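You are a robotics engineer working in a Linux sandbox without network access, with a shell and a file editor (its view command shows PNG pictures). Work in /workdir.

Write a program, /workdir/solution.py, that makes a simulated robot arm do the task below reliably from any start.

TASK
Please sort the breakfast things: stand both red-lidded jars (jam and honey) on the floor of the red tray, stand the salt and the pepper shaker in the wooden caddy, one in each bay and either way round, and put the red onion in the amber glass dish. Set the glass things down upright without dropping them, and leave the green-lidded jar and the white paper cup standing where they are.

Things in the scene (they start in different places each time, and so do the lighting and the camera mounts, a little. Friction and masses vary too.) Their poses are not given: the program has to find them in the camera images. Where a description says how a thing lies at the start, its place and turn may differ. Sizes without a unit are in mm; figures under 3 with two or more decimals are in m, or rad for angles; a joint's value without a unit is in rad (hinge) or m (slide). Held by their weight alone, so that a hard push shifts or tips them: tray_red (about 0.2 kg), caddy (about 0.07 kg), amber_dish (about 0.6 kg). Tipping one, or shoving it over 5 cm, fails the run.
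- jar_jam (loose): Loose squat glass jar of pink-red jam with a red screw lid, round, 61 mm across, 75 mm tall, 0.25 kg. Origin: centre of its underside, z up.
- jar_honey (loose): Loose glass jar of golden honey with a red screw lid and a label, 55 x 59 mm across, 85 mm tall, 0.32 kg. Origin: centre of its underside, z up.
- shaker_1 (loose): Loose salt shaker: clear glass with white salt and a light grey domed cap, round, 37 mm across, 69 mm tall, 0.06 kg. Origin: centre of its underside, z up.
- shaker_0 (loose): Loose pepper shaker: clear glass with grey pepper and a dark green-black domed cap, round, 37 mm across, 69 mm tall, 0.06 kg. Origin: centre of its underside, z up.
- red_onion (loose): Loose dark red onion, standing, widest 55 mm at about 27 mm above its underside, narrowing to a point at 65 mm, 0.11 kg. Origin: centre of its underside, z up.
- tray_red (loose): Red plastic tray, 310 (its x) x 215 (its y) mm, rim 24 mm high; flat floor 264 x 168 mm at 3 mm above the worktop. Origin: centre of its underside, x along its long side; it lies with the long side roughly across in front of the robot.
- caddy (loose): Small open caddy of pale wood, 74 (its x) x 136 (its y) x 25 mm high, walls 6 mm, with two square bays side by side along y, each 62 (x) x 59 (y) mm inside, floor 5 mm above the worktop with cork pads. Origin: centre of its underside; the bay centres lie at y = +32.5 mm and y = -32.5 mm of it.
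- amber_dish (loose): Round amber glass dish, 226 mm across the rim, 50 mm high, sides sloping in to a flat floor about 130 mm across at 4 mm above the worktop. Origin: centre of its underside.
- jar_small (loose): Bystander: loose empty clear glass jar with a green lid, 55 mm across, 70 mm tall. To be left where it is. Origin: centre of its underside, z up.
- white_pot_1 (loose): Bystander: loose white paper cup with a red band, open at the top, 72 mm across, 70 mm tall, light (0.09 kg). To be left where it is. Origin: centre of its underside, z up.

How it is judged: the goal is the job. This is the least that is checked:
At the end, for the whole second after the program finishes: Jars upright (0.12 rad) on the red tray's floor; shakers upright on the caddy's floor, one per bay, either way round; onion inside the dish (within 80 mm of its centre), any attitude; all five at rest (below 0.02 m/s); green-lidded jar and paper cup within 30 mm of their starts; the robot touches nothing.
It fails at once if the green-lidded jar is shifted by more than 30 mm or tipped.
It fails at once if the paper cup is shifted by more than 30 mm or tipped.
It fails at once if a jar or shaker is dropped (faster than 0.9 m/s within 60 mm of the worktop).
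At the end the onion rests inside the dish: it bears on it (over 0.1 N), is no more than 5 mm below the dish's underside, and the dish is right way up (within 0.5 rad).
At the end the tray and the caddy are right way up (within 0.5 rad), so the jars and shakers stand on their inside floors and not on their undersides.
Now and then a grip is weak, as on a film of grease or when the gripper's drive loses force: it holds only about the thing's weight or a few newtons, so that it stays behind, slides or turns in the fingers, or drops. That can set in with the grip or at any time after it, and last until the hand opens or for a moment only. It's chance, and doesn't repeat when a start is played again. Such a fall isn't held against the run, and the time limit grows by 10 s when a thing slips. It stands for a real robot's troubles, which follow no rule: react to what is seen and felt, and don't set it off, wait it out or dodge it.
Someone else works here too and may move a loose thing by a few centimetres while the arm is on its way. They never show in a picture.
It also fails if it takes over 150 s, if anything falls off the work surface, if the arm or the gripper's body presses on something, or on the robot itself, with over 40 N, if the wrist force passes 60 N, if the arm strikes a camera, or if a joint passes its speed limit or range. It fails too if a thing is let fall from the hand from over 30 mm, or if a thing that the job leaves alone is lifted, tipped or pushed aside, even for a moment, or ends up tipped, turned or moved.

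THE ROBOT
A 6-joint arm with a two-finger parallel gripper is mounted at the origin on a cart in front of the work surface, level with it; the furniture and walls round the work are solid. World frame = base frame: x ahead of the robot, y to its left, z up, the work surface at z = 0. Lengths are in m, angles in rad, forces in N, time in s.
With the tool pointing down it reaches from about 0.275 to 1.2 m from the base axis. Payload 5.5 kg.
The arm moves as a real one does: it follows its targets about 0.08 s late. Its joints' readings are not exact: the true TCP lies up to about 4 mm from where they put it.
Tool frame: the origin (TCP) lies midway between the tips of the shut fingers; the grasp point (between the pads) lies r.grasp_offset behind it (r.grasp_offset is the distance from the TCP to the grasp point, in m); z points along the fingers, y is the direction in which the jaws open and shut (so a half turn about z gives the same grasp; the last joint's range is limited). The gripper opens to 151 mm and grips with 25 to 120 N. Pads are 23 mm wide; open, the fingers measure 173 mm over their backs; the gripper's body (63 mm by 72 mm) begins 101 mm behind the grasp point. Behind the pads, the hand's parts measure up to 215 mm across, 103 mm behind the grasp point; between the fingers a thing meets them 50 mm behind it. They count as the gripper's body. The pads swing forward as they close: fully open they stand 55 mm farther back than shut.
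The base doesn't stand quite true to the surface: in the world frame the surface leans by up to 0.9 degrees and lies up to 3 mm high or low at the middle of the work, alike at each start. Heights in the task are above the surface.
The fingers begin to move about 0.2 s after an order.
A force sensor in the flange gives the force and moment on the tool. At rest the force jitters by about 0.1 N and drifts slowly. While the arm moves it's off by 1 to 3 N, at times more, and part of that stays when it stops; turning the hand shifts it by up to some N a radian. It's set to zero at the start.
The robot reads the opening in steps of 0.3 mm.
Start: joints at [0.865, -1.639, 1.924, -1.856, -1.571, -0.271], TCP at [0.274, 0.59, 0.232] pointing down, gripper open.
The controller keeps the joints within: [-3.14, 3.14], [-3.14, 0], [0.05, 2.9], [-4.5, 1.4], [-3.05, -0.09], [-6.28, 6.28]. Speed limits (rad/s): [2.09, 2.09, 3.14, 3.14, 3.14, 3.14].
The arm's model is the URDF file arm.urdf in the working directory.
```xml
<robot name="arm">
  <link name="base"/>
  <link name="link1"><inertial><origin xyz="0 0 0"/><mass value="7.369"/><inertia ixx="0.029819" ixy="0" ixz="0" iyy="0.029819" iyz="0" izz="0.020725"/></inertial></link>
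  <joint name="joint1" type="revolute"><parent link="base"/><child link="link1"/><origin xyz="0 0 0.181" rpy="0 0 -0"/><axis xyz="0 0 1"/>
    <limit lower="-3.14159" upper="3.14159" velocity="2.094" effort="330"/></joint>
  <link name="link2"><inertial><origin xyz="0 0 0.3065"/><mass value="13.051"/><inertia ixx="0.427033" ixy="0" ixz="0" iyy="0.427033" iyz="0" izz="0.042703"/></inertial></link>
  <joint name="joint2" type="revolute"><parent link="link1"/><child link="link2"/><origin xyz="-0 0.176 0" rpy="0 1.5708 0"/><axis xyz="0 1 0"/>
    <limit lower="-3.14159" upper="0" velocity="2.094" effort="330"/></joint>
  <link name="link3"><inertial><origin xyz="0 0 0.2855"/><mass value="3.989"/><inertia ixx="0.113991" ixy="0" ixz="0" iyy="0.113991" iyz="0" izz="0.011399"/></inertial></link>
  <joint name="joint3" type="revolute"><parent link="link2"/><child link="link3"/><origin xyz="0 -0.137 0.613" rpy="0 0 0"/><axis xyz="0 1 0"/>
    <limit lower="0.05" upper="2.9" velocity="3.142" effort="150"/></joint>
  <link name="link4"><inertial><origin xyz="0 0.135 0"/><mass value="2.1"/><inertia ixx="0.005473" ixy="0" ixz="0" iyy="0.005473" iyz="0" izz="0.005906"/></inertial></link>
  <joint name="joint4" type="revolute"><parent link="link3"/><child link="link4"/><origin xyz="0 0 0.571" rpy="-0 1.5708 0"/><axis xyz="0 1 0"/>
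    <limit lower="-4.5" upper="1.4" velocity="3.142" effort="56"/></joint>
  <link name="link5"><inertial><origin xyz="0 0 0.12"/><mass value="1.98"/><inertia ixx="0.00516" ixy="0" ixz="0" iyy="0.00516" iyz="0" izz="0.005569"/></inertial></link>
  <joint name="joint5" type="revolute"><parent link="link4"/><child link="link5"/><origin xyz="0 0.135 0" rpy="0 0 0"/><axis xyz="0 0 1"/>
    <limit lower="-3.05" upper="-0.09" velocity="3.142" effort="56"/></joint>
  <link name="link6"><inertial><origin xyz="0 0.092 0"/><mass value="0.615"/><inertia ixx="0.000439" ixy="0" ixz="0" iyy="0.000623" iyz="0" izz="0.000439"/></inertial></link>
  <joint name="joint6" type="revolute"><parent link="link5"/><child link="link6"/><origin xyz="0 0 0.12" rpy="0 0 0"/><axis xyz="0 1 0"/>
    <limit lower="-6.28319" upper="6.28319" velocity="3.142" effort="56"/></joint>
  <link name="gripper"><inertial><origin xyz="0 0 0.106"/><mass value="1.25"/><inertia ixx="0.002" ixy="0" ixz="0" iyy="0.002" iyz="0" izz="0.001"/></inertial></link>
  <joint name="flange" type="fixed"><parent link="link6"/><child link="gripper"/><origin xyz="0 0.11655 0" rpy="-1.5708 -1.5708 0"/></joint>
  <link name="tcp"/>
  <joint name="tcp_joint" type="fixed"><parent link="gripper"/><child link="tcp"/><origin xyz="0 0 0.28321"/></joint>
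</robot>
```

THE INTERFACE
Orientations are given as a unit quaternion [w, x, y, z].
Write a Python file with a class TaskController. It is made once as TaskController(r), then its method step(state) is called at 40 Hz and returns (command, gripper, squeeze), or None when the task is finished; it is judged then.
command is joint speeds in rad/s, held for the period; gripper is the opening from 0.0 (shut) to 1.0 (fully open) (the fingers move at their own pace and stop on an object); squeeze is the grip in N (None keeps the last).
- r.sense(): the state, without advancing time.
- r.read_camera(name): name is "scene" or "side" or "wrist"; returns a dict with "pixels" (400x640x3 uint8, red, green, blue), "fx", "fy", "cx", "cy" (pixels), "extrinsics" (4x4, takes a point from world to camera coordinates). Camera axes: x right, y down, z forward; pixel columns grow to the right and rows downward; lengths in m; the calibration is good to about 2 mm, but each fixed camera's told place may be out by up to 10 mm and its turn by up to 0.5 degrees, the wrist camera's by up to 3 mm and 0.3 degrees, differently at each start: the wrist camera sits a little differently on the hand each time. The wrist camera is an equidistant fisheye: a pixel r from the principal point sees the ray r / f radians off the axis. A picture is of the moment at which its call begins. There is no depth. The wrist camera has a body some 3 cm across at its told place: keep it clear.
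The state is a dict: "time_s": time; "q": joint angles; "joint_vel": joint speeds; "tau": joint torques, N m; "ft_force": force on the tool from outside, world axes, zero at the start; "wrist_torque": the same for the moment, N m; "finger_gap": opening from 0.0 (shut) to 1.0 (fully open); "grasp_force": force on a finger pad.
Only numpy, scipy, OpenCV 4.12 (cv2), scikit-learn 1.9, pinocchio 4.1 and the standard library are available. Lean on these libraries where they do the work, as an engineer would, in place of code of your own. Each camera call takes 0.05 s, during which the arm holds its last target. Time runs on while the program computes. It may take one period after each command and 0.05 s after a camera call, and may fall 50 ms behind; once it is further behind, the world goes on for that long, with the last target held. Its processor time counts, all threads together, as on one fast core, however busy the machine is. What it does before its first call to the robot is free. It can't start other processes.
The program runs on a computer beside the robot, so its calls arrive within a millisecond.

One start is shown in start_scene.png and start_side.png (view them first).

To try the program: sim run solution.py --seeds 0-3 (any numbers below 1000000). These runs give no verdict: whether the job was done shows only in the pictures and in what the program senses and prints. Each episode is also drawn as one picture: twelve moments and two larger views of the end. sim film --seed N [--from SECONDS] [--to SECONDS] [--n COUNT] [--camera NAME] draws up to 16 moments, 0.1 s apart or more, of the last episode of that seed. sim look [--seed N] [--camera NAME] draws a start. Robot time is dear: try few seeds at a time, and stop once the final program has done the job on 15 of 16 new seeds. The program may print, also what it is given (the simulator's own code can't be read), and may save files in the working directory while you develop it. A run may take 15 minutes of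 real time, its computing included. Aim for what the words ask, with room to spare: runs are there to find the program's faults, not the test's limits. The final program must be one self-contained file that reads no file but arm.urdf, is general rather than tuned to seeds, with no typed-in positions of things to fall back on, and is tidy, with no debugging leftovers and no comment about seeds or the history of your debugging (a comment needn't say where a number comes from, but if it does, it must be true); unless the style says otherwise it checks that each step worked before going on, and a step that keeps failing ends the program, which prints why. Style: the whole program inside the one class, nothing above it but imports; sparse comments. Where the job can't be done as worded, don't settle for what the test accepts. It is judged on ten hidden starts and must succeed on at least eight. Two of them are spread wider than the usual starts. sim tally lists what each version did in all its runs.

View /workdir/start_scene.png

View /workdir/start_side.png

```bash
cd /workdir; ls -la; sim --help; nproc; python3 -c "import cv2, pinocchio, scipy, sklearn; print('ok')"; python3 -c "import matplotlib"; cat arm.urdf | head -5
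```

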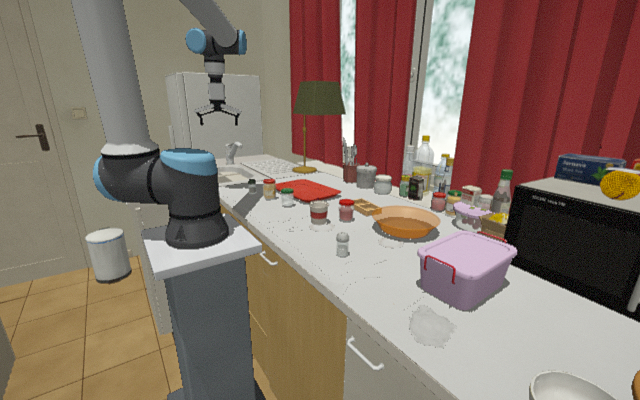

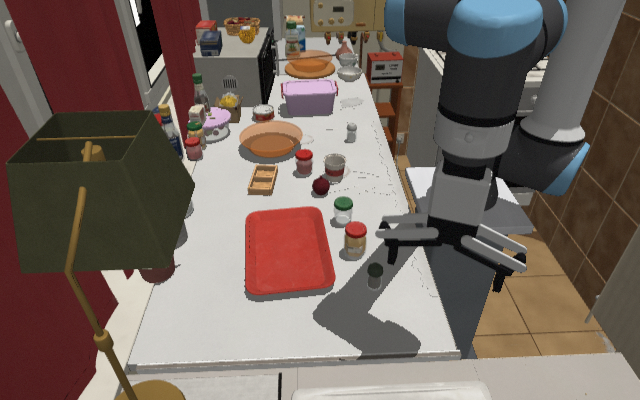

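```text
total 820
drwxr-xr-x  3 agent agent   4096 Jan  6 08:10 .
drwxr-xr-x 23 root  root    4096 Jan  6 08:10 ..
-rw-r--r--  1 agent agent   2863 Jan  1  1970 arm.urdf
drwxr-xr-x  2 agent agent   4096 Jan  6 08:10 pics
-rw-r--r--  1 agent agent 441466 Jan  1  1970 start_scene.png
-rw-r--r--  1 agent agent 379556 Jan  1  1970 start_side.png
usage: sim [-h] {run,look,film,tally} ...

positional arguments:
  {run,look,film,tally}

options:
  -h, --help            show this help message and exit
4
ok
<robot name="arm">
  <link name="base"/>
  <link name="link1"><inertial><origin xyz="0 0 0"/><mass value="7.369"/><inertia ixx="0.029819" ixy="0" ixz="0" iyy="0.029819" iyz="0" izz="0.020725"/></inertial></link>
  <joint name="joint1" type="revolute"><parent link="base"/><child link="link1"/><origin xyz="0 0 0.181" rpy="0 0 -0"/><axis xyz="0 0 1"/>
    <limit lower="-3.14159" upper="3.14159" velocity="2.094" effort="330"/></joint>
Traceback (most recent call last):
  File "<string>", line 1, in <module>
    import matplotlib
ModuleNotFoundError: No module named 'matplotlib'
```

```bash
cd /workdir; for c in run look film tally; do sim $c --help; done; ls pics; sim look --seed 1 --camera wrist; sim look --seed 1 --camera side; sim look --seed 2; ls pics
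```

```text
usage: sim run [-h] [--seeds SEEDS] [--film] program

positional arguments:
  program

options:
  -h, --help     show this help message and exit
  --seeds SEEDS
  --film
usage: sim look [-h] [--seed SEED] [--camera CAMERA]

options:
  -h, --help       show this help message and exit
  --seed SEED
  --camera CAMERA
usage: sim film [-h] [--seed SEED] [--from START] [--to STOP] [--n N]
                [--camera CAMERA]

options:
  -h, --help       show this help message and exit
  --seed SEED
  --from START
  --to STOP
  --n N
  --camera CAMERA
usage: sim tally [-h] [program]

positional arguments:
  program

options:
  -h, --help  show this help message and exit
picture: /workdir/pics/look_1.png
picture: /workdir/pics/look_2.png
picture: /workdir/pics/look_3.png
look_1.png
look_2.png
look_3.png
```

View /workdir/pics/look_1.png

View /workdir/pics/look_2.png

View /workdir/pics/look_3.png

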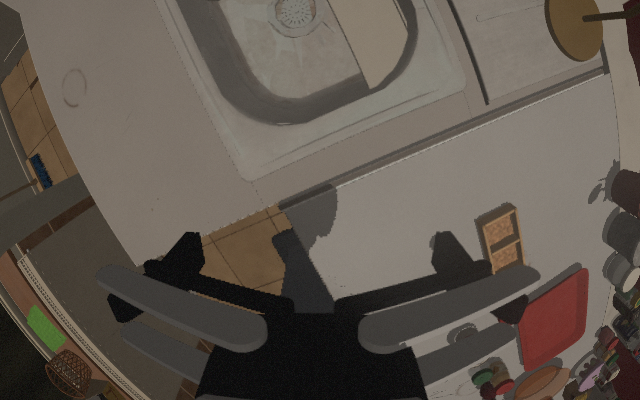

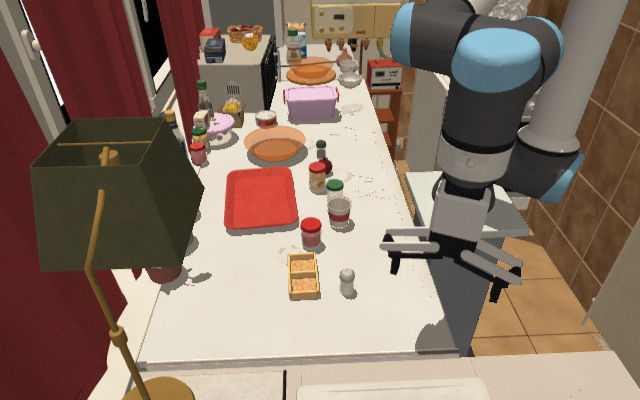

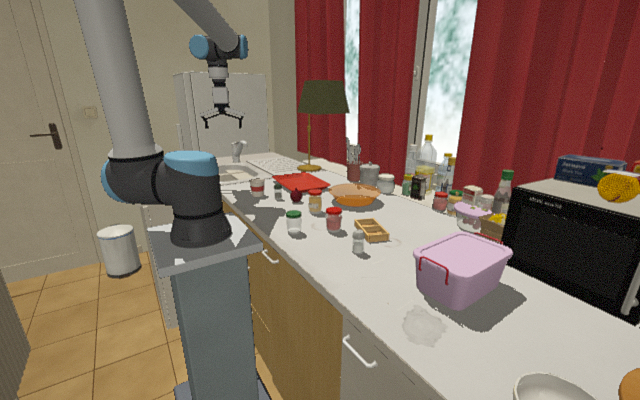

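```bash
cd /workdir; mkdir -p dev; for s in 3 4 5 6 7 8 9 10 11 12 13 14; do sim look --seed $s --camera side; done; python3 -c "
import cv2,numpy as np
im=[cv2.resize(cv2.imread(f'pics/look_{i}.png')[60:380,130:470],None,fx=1.4,fy=1.4,interpolation=cv2.INTER_CUBIC) for i in range(4,16)]
cv2.imwrite('dev/m.png',np.vstack([np.hstack(im[i*4:i*4+4]) for i in range(3)]))"
```

View /workdir/dev/m.png

```text
picture: /workdir/pics/look_4.png
picture: /workdir/pics/look_5.png
picture: /workdir/pics/look_6.png
picture: /workdir/pics/look_7.png
picture: /workdir/pics/look_8.png
picture: /workdir/pics/look_9.png
picture: /workdir/pics/look_10.png
picture: /workdir/pics/look_11.png
picture: /workdir/pics/look_12.png
picture: /workdir/pics/look_13.png
picture: /workdir/pics/look_14.png
picture: /workdir/pics/look_15.png
```

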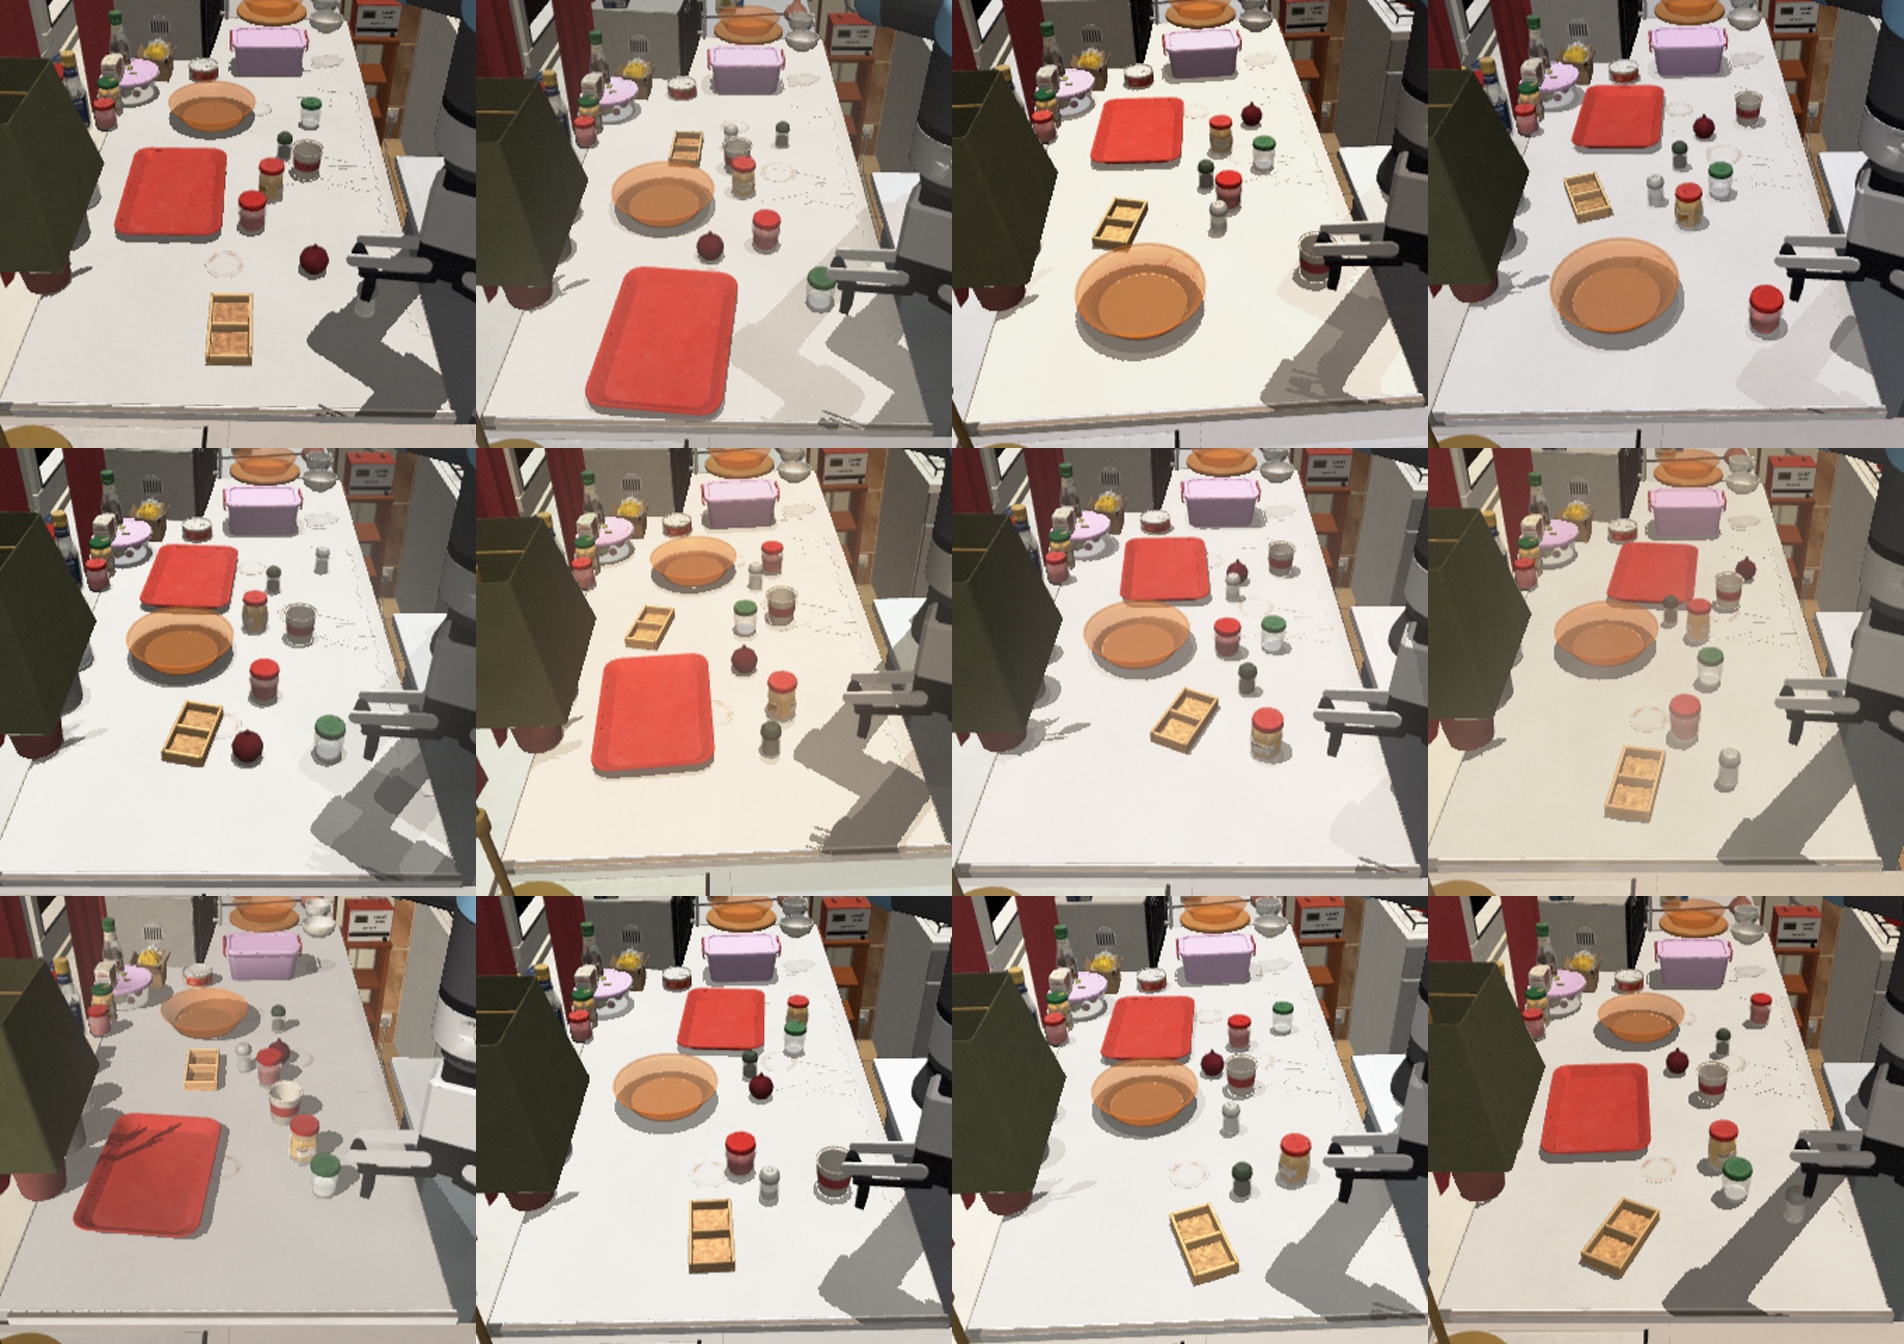

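```bash
cd /workdir; cat > dev/fk.py <<'E'
import pinocchio as pin, numpy as np
np.set_printoptions(precision=3,suppress=True)
m=pin.buildModelFromUrdf('arm.urdf');d=m.createData()
q=np.array([0.865, -1.639, 1.924, -1.856, -1.571, -0.271])
pin.framesForwardKinematics(m,d,q);print(d.oMf[m.getFrameId('tcp')])
for i in range(1,7):print(d.oMi[i].translation)
E
python3 dev/fk.py
```

```text
  R =
   0.421222    0.906957 0.000285692
   0.906957   -0.421222 1.57655e-05
0.000134638 0.000252469          -1
  p = 0.273857 0.589462 0.232296

[0.    0.    0.181]
[-0.134  0.114  0.181]
[-0.057 -0.006  0.793]
[0.299 0.411 0.632]
[0.196 0.498 0.632]
[0.274 0.589 0.632]
```

```bash
cd /workdir; cat > dev/explore.py <<'E'
import numpy as np, pinocchio as pin, cv2, pickle, time, os
class TaskController:
    def __init__(s,r):
        s.r=r; s.m=pin.buildModelFromUrdf('arm.urdf'); s.d=s.m.createData(); s.f=s.m.getFrameId('tcp')
        s.g=1.0; s.gen=s.run(); s.log=[]; s.tr=[]
    def fk(s,q):
        pin.framesForwardKinematics(s.m,s.d,q); return s.d.oMf[s.f].copy()
    def ik(s,p,yaw,q):
        c,n=np.cos(yaw),np.sin(yaw); T=pin.SE3(np.array([[c,n,0],[n,-c,0],[0,0,-1.]]),np.array(p,float)); q=q.copy()
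        for i in range(50):
            e=pin.log6(s.fk(q).actInv(T)).vector
            if np.abs(e).max()<1e-7:break
            J=pin.computeFrameJacobian(s.m,s.d,q,s.f); dq=np.linalg.solve(J,e); q+=dq*min(1,0.3/np.abs(dq).max())
        return q
    def step(s,st):
        s.st=st; s.tr.append(dict(st))
        try: v=next(s.gen)
        except StopIteration:
            pickle.dump((s.log,s.tr),open(f'dev/ex_{int(time.time()*10)%1000000}.pkl','wb')); return None
        s.tr[-1]['qc']=s.q.copy();s.tr[-1]['g']=s.g
        return v,s.g,40
    def wait(s,t):
        for i in range(int(t*40)): yield np.zeros(6)
    def move(s,p,yaw,T):
        q0=s.q.copy(); q1=s.ik(p,yaw,q0); n=int(T*40)
        for i in range(1,n+1):
            u=i/n; q=q0+(q1-q0)*u**3*(10-15*u+6*u*u); v=(q-s.q)*40; s.q=q; yield v
        yield from s.wait(.3)
    def snap(s,names=('wrist',)):
        for n in names:
            st=s.r.sense(); c=s.r.read_camera(n); c['name']=n; c['q']=np.array(st['q']); c['T']=s.fk(c['q']).homogeneous; c['gap']=st['finger_gap']; s.log.append(c)
    def run(s):
        s.q=np.array(s.st['q']); print(s.r.grasp_offset, s.st)
        s.snap(('wrist','scene','side'))
        for p,yaw,T in [((.38,.3,.25),0,1.6),((.38,0,.25),0,1.2),((.38,-.3,.25),0,1.2),((.33,-.25,.14),0,1),((.33,0,.14),0,1.2),((.33,.25,.14),0,1.2),((.5,.2,.14),0,1.2)]:
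            yield from s.move(p,yaw,T); s.snap()
        s.snap(('scene','side'))
        for g in (.6,.4,.25,0):
            s.g=g; yield from s.wait(1.); s.snap()
        s.g=1; yield from s.wait(1.5)
E
sim run dev/explore.py --seeds 8,11,14; ls dev
```

```text
seed 8: ran (18.3 s)
  peaks (forces smoothed over 0.04 s; joint_speed as a share of its limit): {'wrist_N': 2.4, 'joint_speed': 0.57}; upsets: ['jar_jam was moved 16 mm at 5.9 s']
  printed:
    0.018 {'time_s': 0.0, 'q': array([ 0.86500037, -1.63870007,  1.92419728, -1.85629871, -1.570796  ,
           -0.27099746]), 'joint_vel': array([-0.0009749 ,  0.00085933, -0.00067095,  0.00049775, -0.00034226,
            0.00084542]), 'tau': array([-9.45688271e-02, -4.15089432e+01, -4.70960176e+01, -4.43513903e+00,
           -7.91051149e-02, -1.90826109e-02]), 'ft_force': array([0., 0., 0.]), 'wrist_torque': array([-0.01134711,  0.003974  ,  0.00240963]), 'grasp_force': 0.0, 'finger_gap': 1.0003846153846154}
seed 11: ran (18.3 s)
  peaks (forces smoothed over 0.04 s; joint_speed as a share of its limit): {'wrist_N': 2.4, 'joint_speed': 0.57}
  printed:
    0.018 {'time_s': 0.0, 'q': array([ 0.86500241, -1.63869959,  1.92419799, -1.85630443, -1.57079668,
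           -0.27099764]), 'joint_vel': array([ 0.00106858, -0.00072943, -0.00320565, -0.00181386, -0.00079691,
           -0.00042319]), 'tau': array([-1.24192745e-01, -4.14848239e+01, -4.70891557e+01, -4.44067923e+00,
           -2.51720662e-03, -1.14377833e-01]), 'ft_force': array([0., 0., 0.]), 'wrist_torque': array([ 0.00697252, -0.01288687, -0.01150917]), 'grasp_force': 0.0, 'finger_gap': 1.0003846153846154}
seed 14: ran (18.3 s)
  peaks (forces smoothed over 0.04 s; joint_speed as a share of its limit): {'wrist_N': 2.4, 'joint_speed': 0.57}
  printed:
    0.018 {'time_s': 0.0, 'q': array([ 0.86499822, -1.63869852,  1.92419629, -1.85630008, -1.57079247,
           -0.27099965]), 'joint_vel': array([-0.00045912, -0.0001456 , -0.00178596, -0.00199952,  0.00309542,
            0.00037172]), 'tau': array([-1.68802661e-01, -4.15114670e+01, -4.69995111e+01, -4.47458139e+00,
           -3.43911332e-02,  4.06751365e-02]), 'ft_force': array([0., 0., 0.]), 'wrist_torque': array([0.00549308, 0.00167181, 0.00422884]), 'grasp_force': 0.0, 'finger_gap': 1.0003846153846154}
seed 8 drawn, picture: /workdir/pics/film_3_8.png
seed 11 drawn, picture: /workdir/pics/film_3_11.png
seed 14 drawn, picture: /workdir/pics/film_3_14.png
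3 run
ex_231265.pkl
ex_231267.pkl
ex_231274.pkl
explore.py
fk.py
m.png
```

```bash
cd /workdir; cat > dev/v1.py <<'E'
import pickle,glob,numpy as np,cv2
np.set_printoptions(precision=4,suppress=True,linewidth=150)
for k,f in enumerate(sorted(glob.glob('dev/ex_*.pkl'))):
    log,tr=pickle.load(open(f,'rb'))
    for c in log[:5]:
        E=np.array(c['extrinsics']);print(c['name'],c['fx'],c['fy'],c['cx'],c['cy'],list(c.keys()) if k==0 else '')
        print((np.linalg.inv(c['T'])@np.linalg.inv(E) if c['name']=='wrist' else np.linalg.inv(E))[:3])
    im=[c['pixels'][:,:,::-1] for c in log[3:]]
    im=im[:12]
    cv2.imwrite(f'dev/v{k}.png',np.vstack([np.hstack(im[i*3:i*3+3]) for i in range(4)]))
for t in tr[-230::4]: print(round(t['time_s'],2),t.get('g'),round(t['finger_gap'],3),t['grasp_force'],t['ft_force'])
E
python3 dev/v1.py
```

View /workdir/dev/v0.png

```text
wrist 309.70691628693146 309.70691628693146 323.25516013666476 197.97027854274242 ['pixels', 'fx', 'fy', 'cx', 'cy', 'extrinsics', 'name', 'q', 'T', 'gap']
[[ 0.0023 -0.9357 -0.3527  0.0954]
 [ 1.      0.0021  0.0008  0.0034]
 [-0.     -0.3527  0.9357 -0.2236]]
scene 310.5114371082182 310.5114371082182 320.396995216351 202.27325760966778 ['pixels', 'fx', 'fy', 'cx', 'cy', 'extrinsics', 'name', 'q', 'T', 'gap']
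[[ 0.8462 -0.167   0.506  -0.1844]
 [-0.5328 -0.2796  0.7987 -0.9795]
 [ 0.0081 -0.9455 -0.3256  0.4413]]
side 435.9541682714759 435.9541682714759 318.5501932548057 192.78705856231252 ['pixels', 'fx', 'fy', 'cx', 'cy', 'extrinsics', 'name', 'q', 'T', 'gap']
[[-0.9999 -0.0101 -0.0107  0.4874]
 [ 0.0027  0.5924 -0.8057  1.0643]
 [ 0.0145 -0.8056 -0.5923  0.8236]]
wrist 309.70691628693146 309.70691628693146 323.25516013666476 197.97027854274242 ['pixels', 'fx', 'fy', 'cx', 'cy', 'extrinsics', 'name', 'q', 'T', 'gap']
[[ 0.0023 -0.9357 -0.3527  0.0954]
 [ 1.      0.0021  0.0008  0.0034]
 [-0.     -0.3527  0.9357 -0.2236]]
wrist 309.70691628693146 309.70691628693146 323.25516013666476 197.97027854274242 ['pixels', 'fx', 'fy', 'cx', 'cy', 'extrinsics', 'name', 'q', 'T', 'gap']
[[ 0.0023 -0.9357 -0.3527  0.0954]
 [ 1.      0.0021  0.0008  0.0034]
 [-0.     -0.3527  0.9357 -0.2236]]
wrist 309.70691628693146 309.70691628693146 323.25516013666476 197.97027854274242 
[[ 0.0023 -0.9357 -0.3527  0.0954]
 [ 1.      0.0021  0.0008  0.0034]
 [-0.     -0.3527  0.9357 -0.2236]]
scene 310.5114371082182 310.5114371082182 320.396995216351 202.27325760966778 
[[ 0.8381 -0.173   0.5174 -0.1666]
 [-0.5452 -0.2355  0.8045 -0.9852]
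 [-0.0173 -0.9563 -0.2917  0.4196]]
side 435.9541682714759 435.9541682714759 318.5501932548057 192.78705856231252 
[[-0.9996 -0.014  -0.0236  0.513 ]
 [ 0.0111  0.5824 -0.8128  1.0818]
 [ 0.0251 -0.8128 -0.582   0.8192]]
wrist 309.70691628693146 309.70691628693146 323.25516013666476 197.97027854274242 
[[ 0.0023 -0.9357 -0.3527  0.0954]
 [ 1.      0.0021  0.0008  0.0034]
 [-0.     -0.3527  0.9357 -0.2236]]
wrist 309.70691628693146 309.70691628693146 323.25516013666476 197.97027854274242 
[[ 0.0023 -0.9357 -0.3527  0.0954]
 [ 1.      0.0021  0.0008  0.0034]
 [-0.     -0.3527  0.9357 -0.2236]]
wrist 309.70691628693146 309.70691628693146 323.25516013666476 197.97027854274242 
[[ 0.0023 -0.9357 -0.3527  0.0954]
 [ 1.      0.0021  0.0008  0.0034]
 [-0.     -0.3527  0.9357 -0.2236]]
scene 310.5114371082182 310.5114371082182 320.396995216351 202.27325760966778 
[[ 0.8288 -0.1646  0.5348 -0.1835]
 [-0.5594 -0.2667  0.7849 -0.9825]
 [ 0.0134 -0.9496 -0.3131  0.4409]]
side 435.9541682714759 435.9541682714759 318.5501932548057 192.78705856231252 
[[-0.9993  0.0298 -0.0239  0.5081]
 [ 0.037   0.5957 -0.8023  1.0731]
 [-0.0096 -0.8026 -0.5964  0.8341]]
wrist 309.70691628693146 309.70691628693146 323.25516013666476 197.97027854274242 
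[[ 0.0023 -0.9357 -0.3527  0.0954]
 [ 1.      0.0021  0.0008  0.0034]
 [-0.     -0.3527  0.9357 -0.2236]]
wrist 309.70691628693146 309.70691628693146 323.25516013666476 197.97027854274242 
[[ 0.0023 -0.9357 -0.3527  0.0954]
 [ 1.      0.0021  0.0008  0.0034]
 [-0.     -0.3527  0.9357 -0.2236]]
10.93 1.0 1.0 0.0 [-1.5776  3.6871 -0.5164]
11.03 1.0 1.0 0.0 [-1.4098  3.7522 -0.2453]
11.12 1.0 1.0 0.0 [-1.2212  3.9188 -0.1802]
11.38 0.6 1.0 0.0 [-1.3691  3.6432 -0.0033]
11.47 0.6 1.0 0.0 [-1.701   3.6063 -0.3317]
11.57 0.6 0.954 0.0 [-1.8732  3.6762 -0.5014]
11.68 0.6 0.866 0.0 [-1.4121  3.3212 -0.1221]
11.78 0.6 0.759 0.0 [-1.3825  3.6281  0.0358]
11.88 0.6 0.629 0.0 [-1.2226  3.7428 -0.081 ]
11.97 0.6 0.601 0.0 [-1.5892  3.3101 -0.0935]
12.07 0.6 0.601 0.0 [-1.6993  3.4747 -0.3387]
12.18 0.6 0.601 0.0 [-1.5974  3.4722 -0.0512]
12.28 0.6 0.601 0.0 [-1.659   3.1832 -0.0475]
12.43 0.4 0.601 0.0 [-1.7968  3.5328 -0.2687]
12.53 0.4 0.601 0.0 [-1.3593  3.3499 -0.1569]
12.62 0.4 0.532 0.0 [-1.3373  3.7694 -0.3556]
12.72 0.4 0.426 0.0 [-1.1797  3.5379 -0.1846]
12.82 0.4 0.4 0.0 [-1.408   3.2585 -0.1761]
12.93 0.4 0.4 0.0 [-1.4009  3.5293  0.0451]
13.03 0.4 0.4 0.0 [-1.2029  3.4483 -0.0018]
13.12 0.4 0.4 0.0 [-1.2899  3.2821 -0.2486]
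13.22 0.4 0.4 0.0 [-1.4198  3.5073 -0.0195]
13.32 0.4 0.4 0.0 [-1.4068  3.7502 -0.0014]
13.47 0.25 0.4 0.0 [-1.5235  3.0965 -0.2996]
13.57 0.25 0.4 0.0 [-1.5705  3.9116 -0.0657]
13.68 0.25 0.331 0.0 [-1.9595  3.8058 -0.5074]
13.78 0.25 0.252 0.0 [-1.5176  3.2799 -0.1656]
13.88 0.25 0.25 0.0 [-1.3913  3.7489 -0.0875]
13.97 0.25 0.25 0.0 [-1.2096  3.4169 -0.2577]
14.07 0.25 0.25 0.0 [-1.5178  3.5042 -0.1869]
14.18 0.25 0.25 0.0 [-1.202   3.8129 -0.2832]
14.28 0.25 0.25 0.0 [-1.1282  4.0548 -0.4757]
14.38 0.25 0.25 0.0 [-1.552   3.5723 -0.2543]
14.53 0 0.25 0.0 [-1.476   3.8867 -0.3504]
14.62 0 0.25 0.0 [-1.4153  3.7139 -0.1604]
14.72 0 0.183 0.0 [-1.3398  3.6797 -0.4373]
14.82 0 0.075 0.0 [-1.5397  3.8261 -0.2716]
14.93 0 0.0 0.0 [-1.3906  3.7643 -0.4501]
15.03 0 0.0 0.0 [-1.4366  3.8136 -0.2501]
15.12 0 0.0 0.0 [-1.7206  3.6424 -0.416 ]
15.22 0 0.0 0.0 [-1.6491  3.5292 -0.3973]
15.32 0 0.0 0.0 [-1.201   3.5586 -0.4699]
15.43 0 -0.0 0.0 [-1.5559  3.4753 -0.0017]
15.57 1 -0.0 0.0 [-1.2959  3.5285 -0.3287]
15.68 1 0.0 0.0 [-1.4128  3.786  -0.4534]
15.78 1 0.069 0.0 [-1.5191  3.7968 -0.1945]
15.88 1 0.175 0.0 [-1.4621  3.7716 -0.363 ]
15.97 1 0.28 0.0 [-1.7585  3.7574 -0.1907]
16.07 1 0.388 0.0 [-1.5468  3.9447 -0.036 ]
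16.18 1 0.493 0.0 [-1.4513  3.6355  0.2736]
16.27 1 0.599 0.0 [-1.7098  3.4675 -0.159 ]
16.38 1 0.704 0.0 [-1.8189  3.6574  0.3655]
16.48 1 0.81 0.0 [-1.4356  3.7239  0.1454]
16.57 1 0.909 0.0 [-1.2659  3.7559 -0.0307]
16.68 1 0.984 0.0 [-1.5075  3.2814 -0.2217]
16.77 1 1.0 0.0 [-1.5989  4.0607 -0.0214]
16.88 1 1.0 0.0 [-1.4178  3.8708 -0.2296]
16.98 1 1.0 0.0 [-1.3212  3.7517 -0.3266]
```

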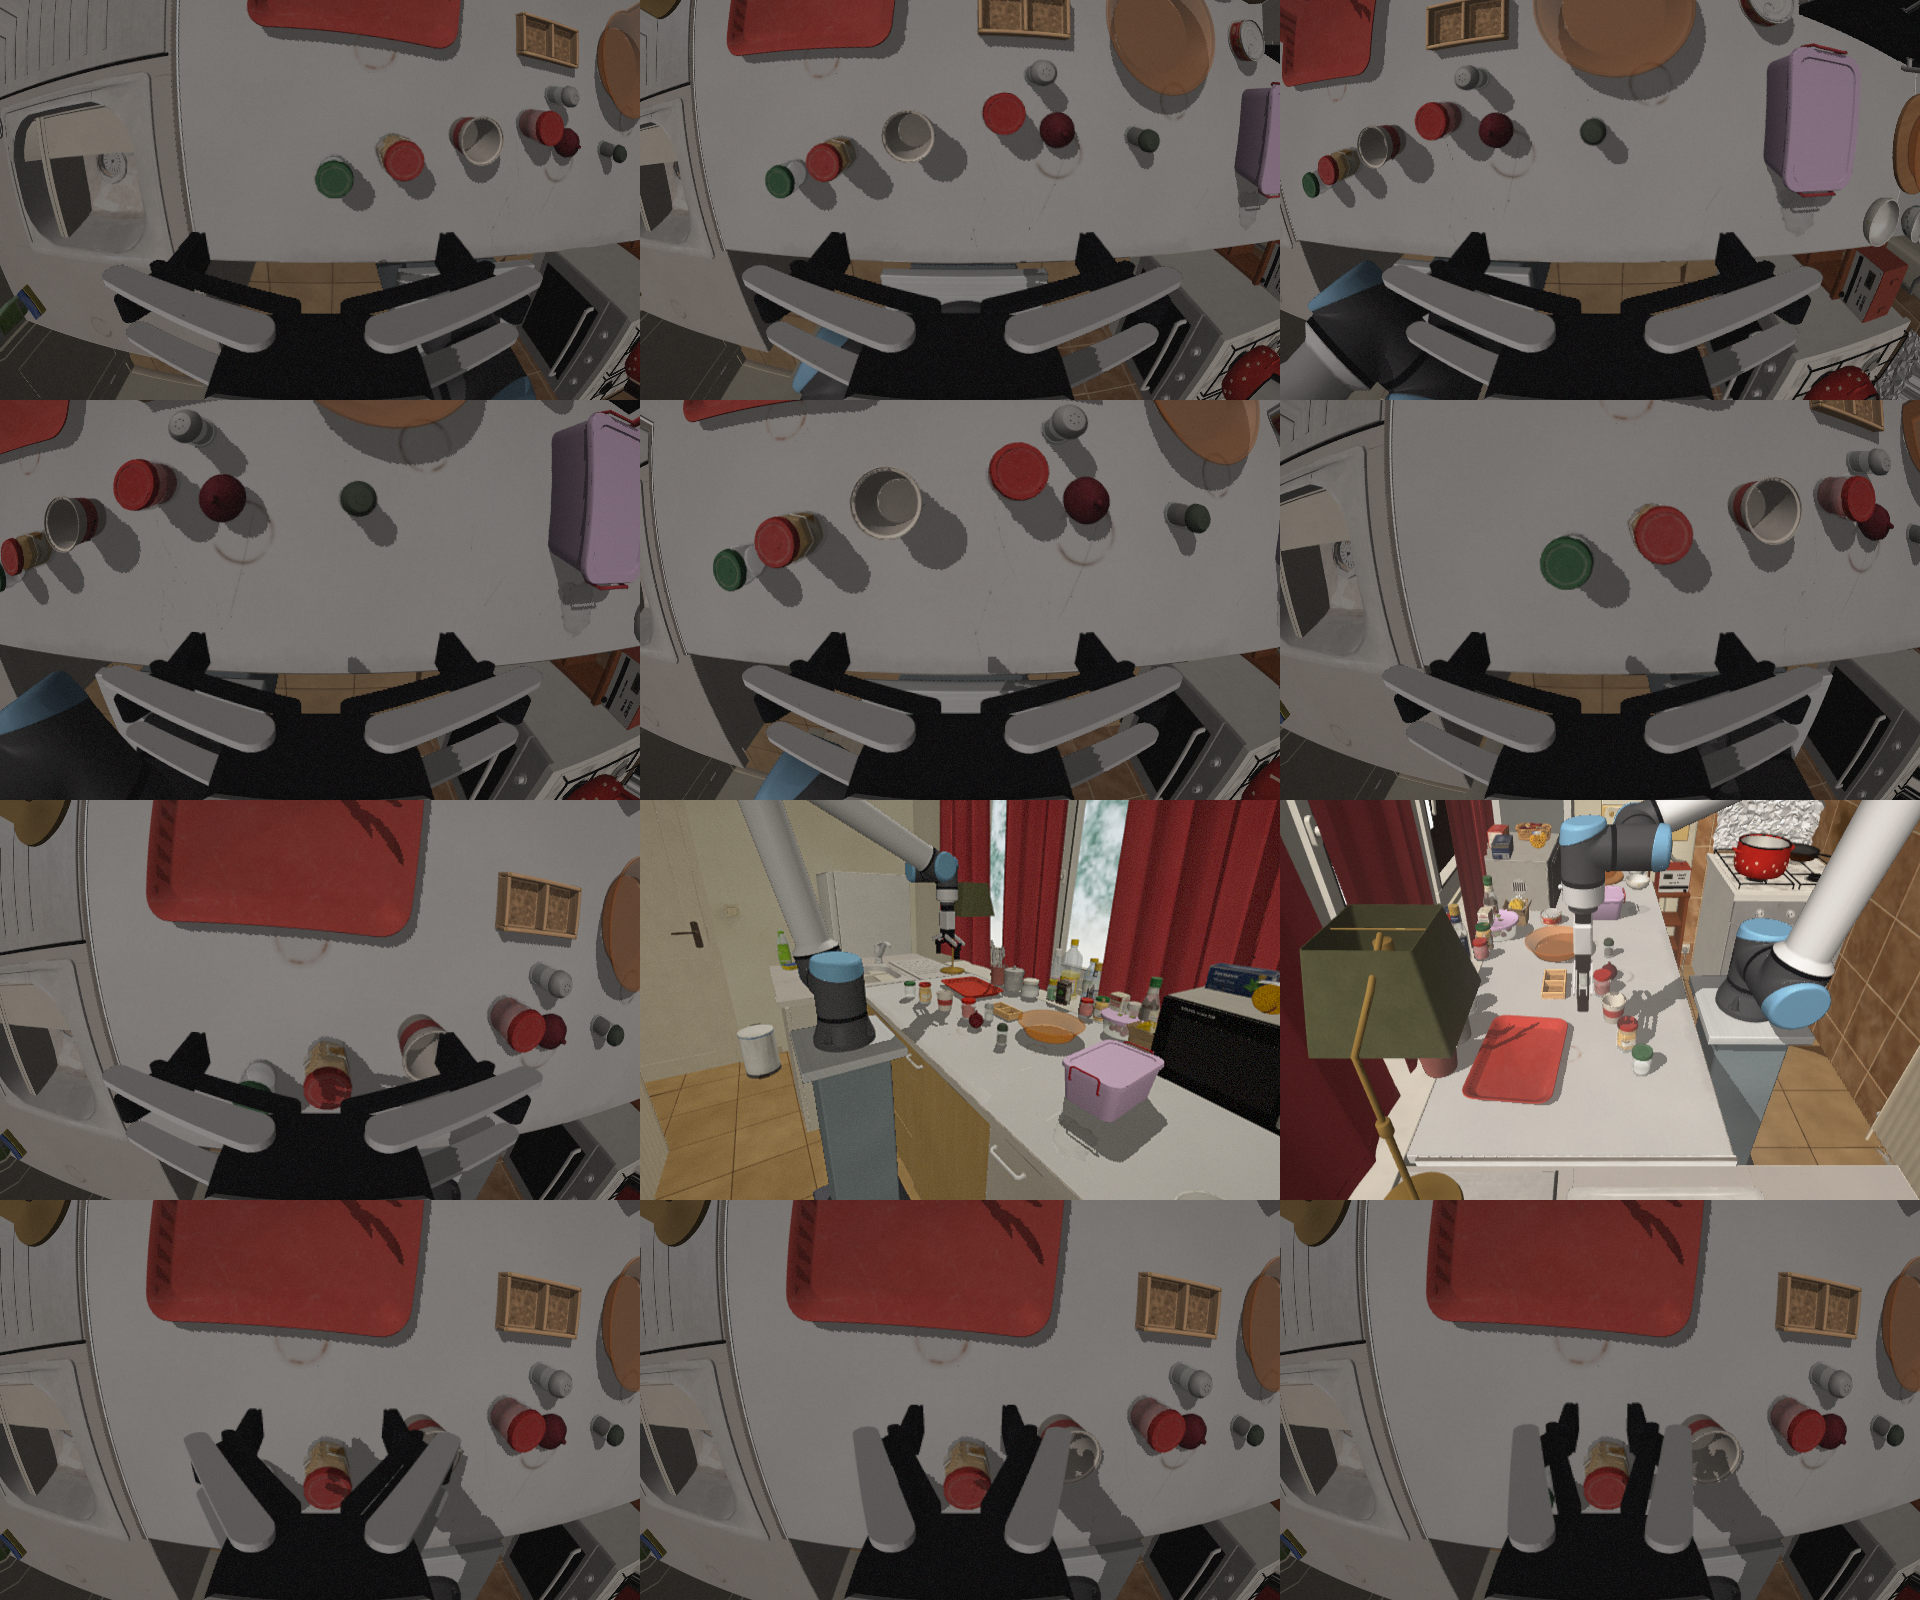

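View /workdir/dev/v1.png

View /workdir/dev/v2.png

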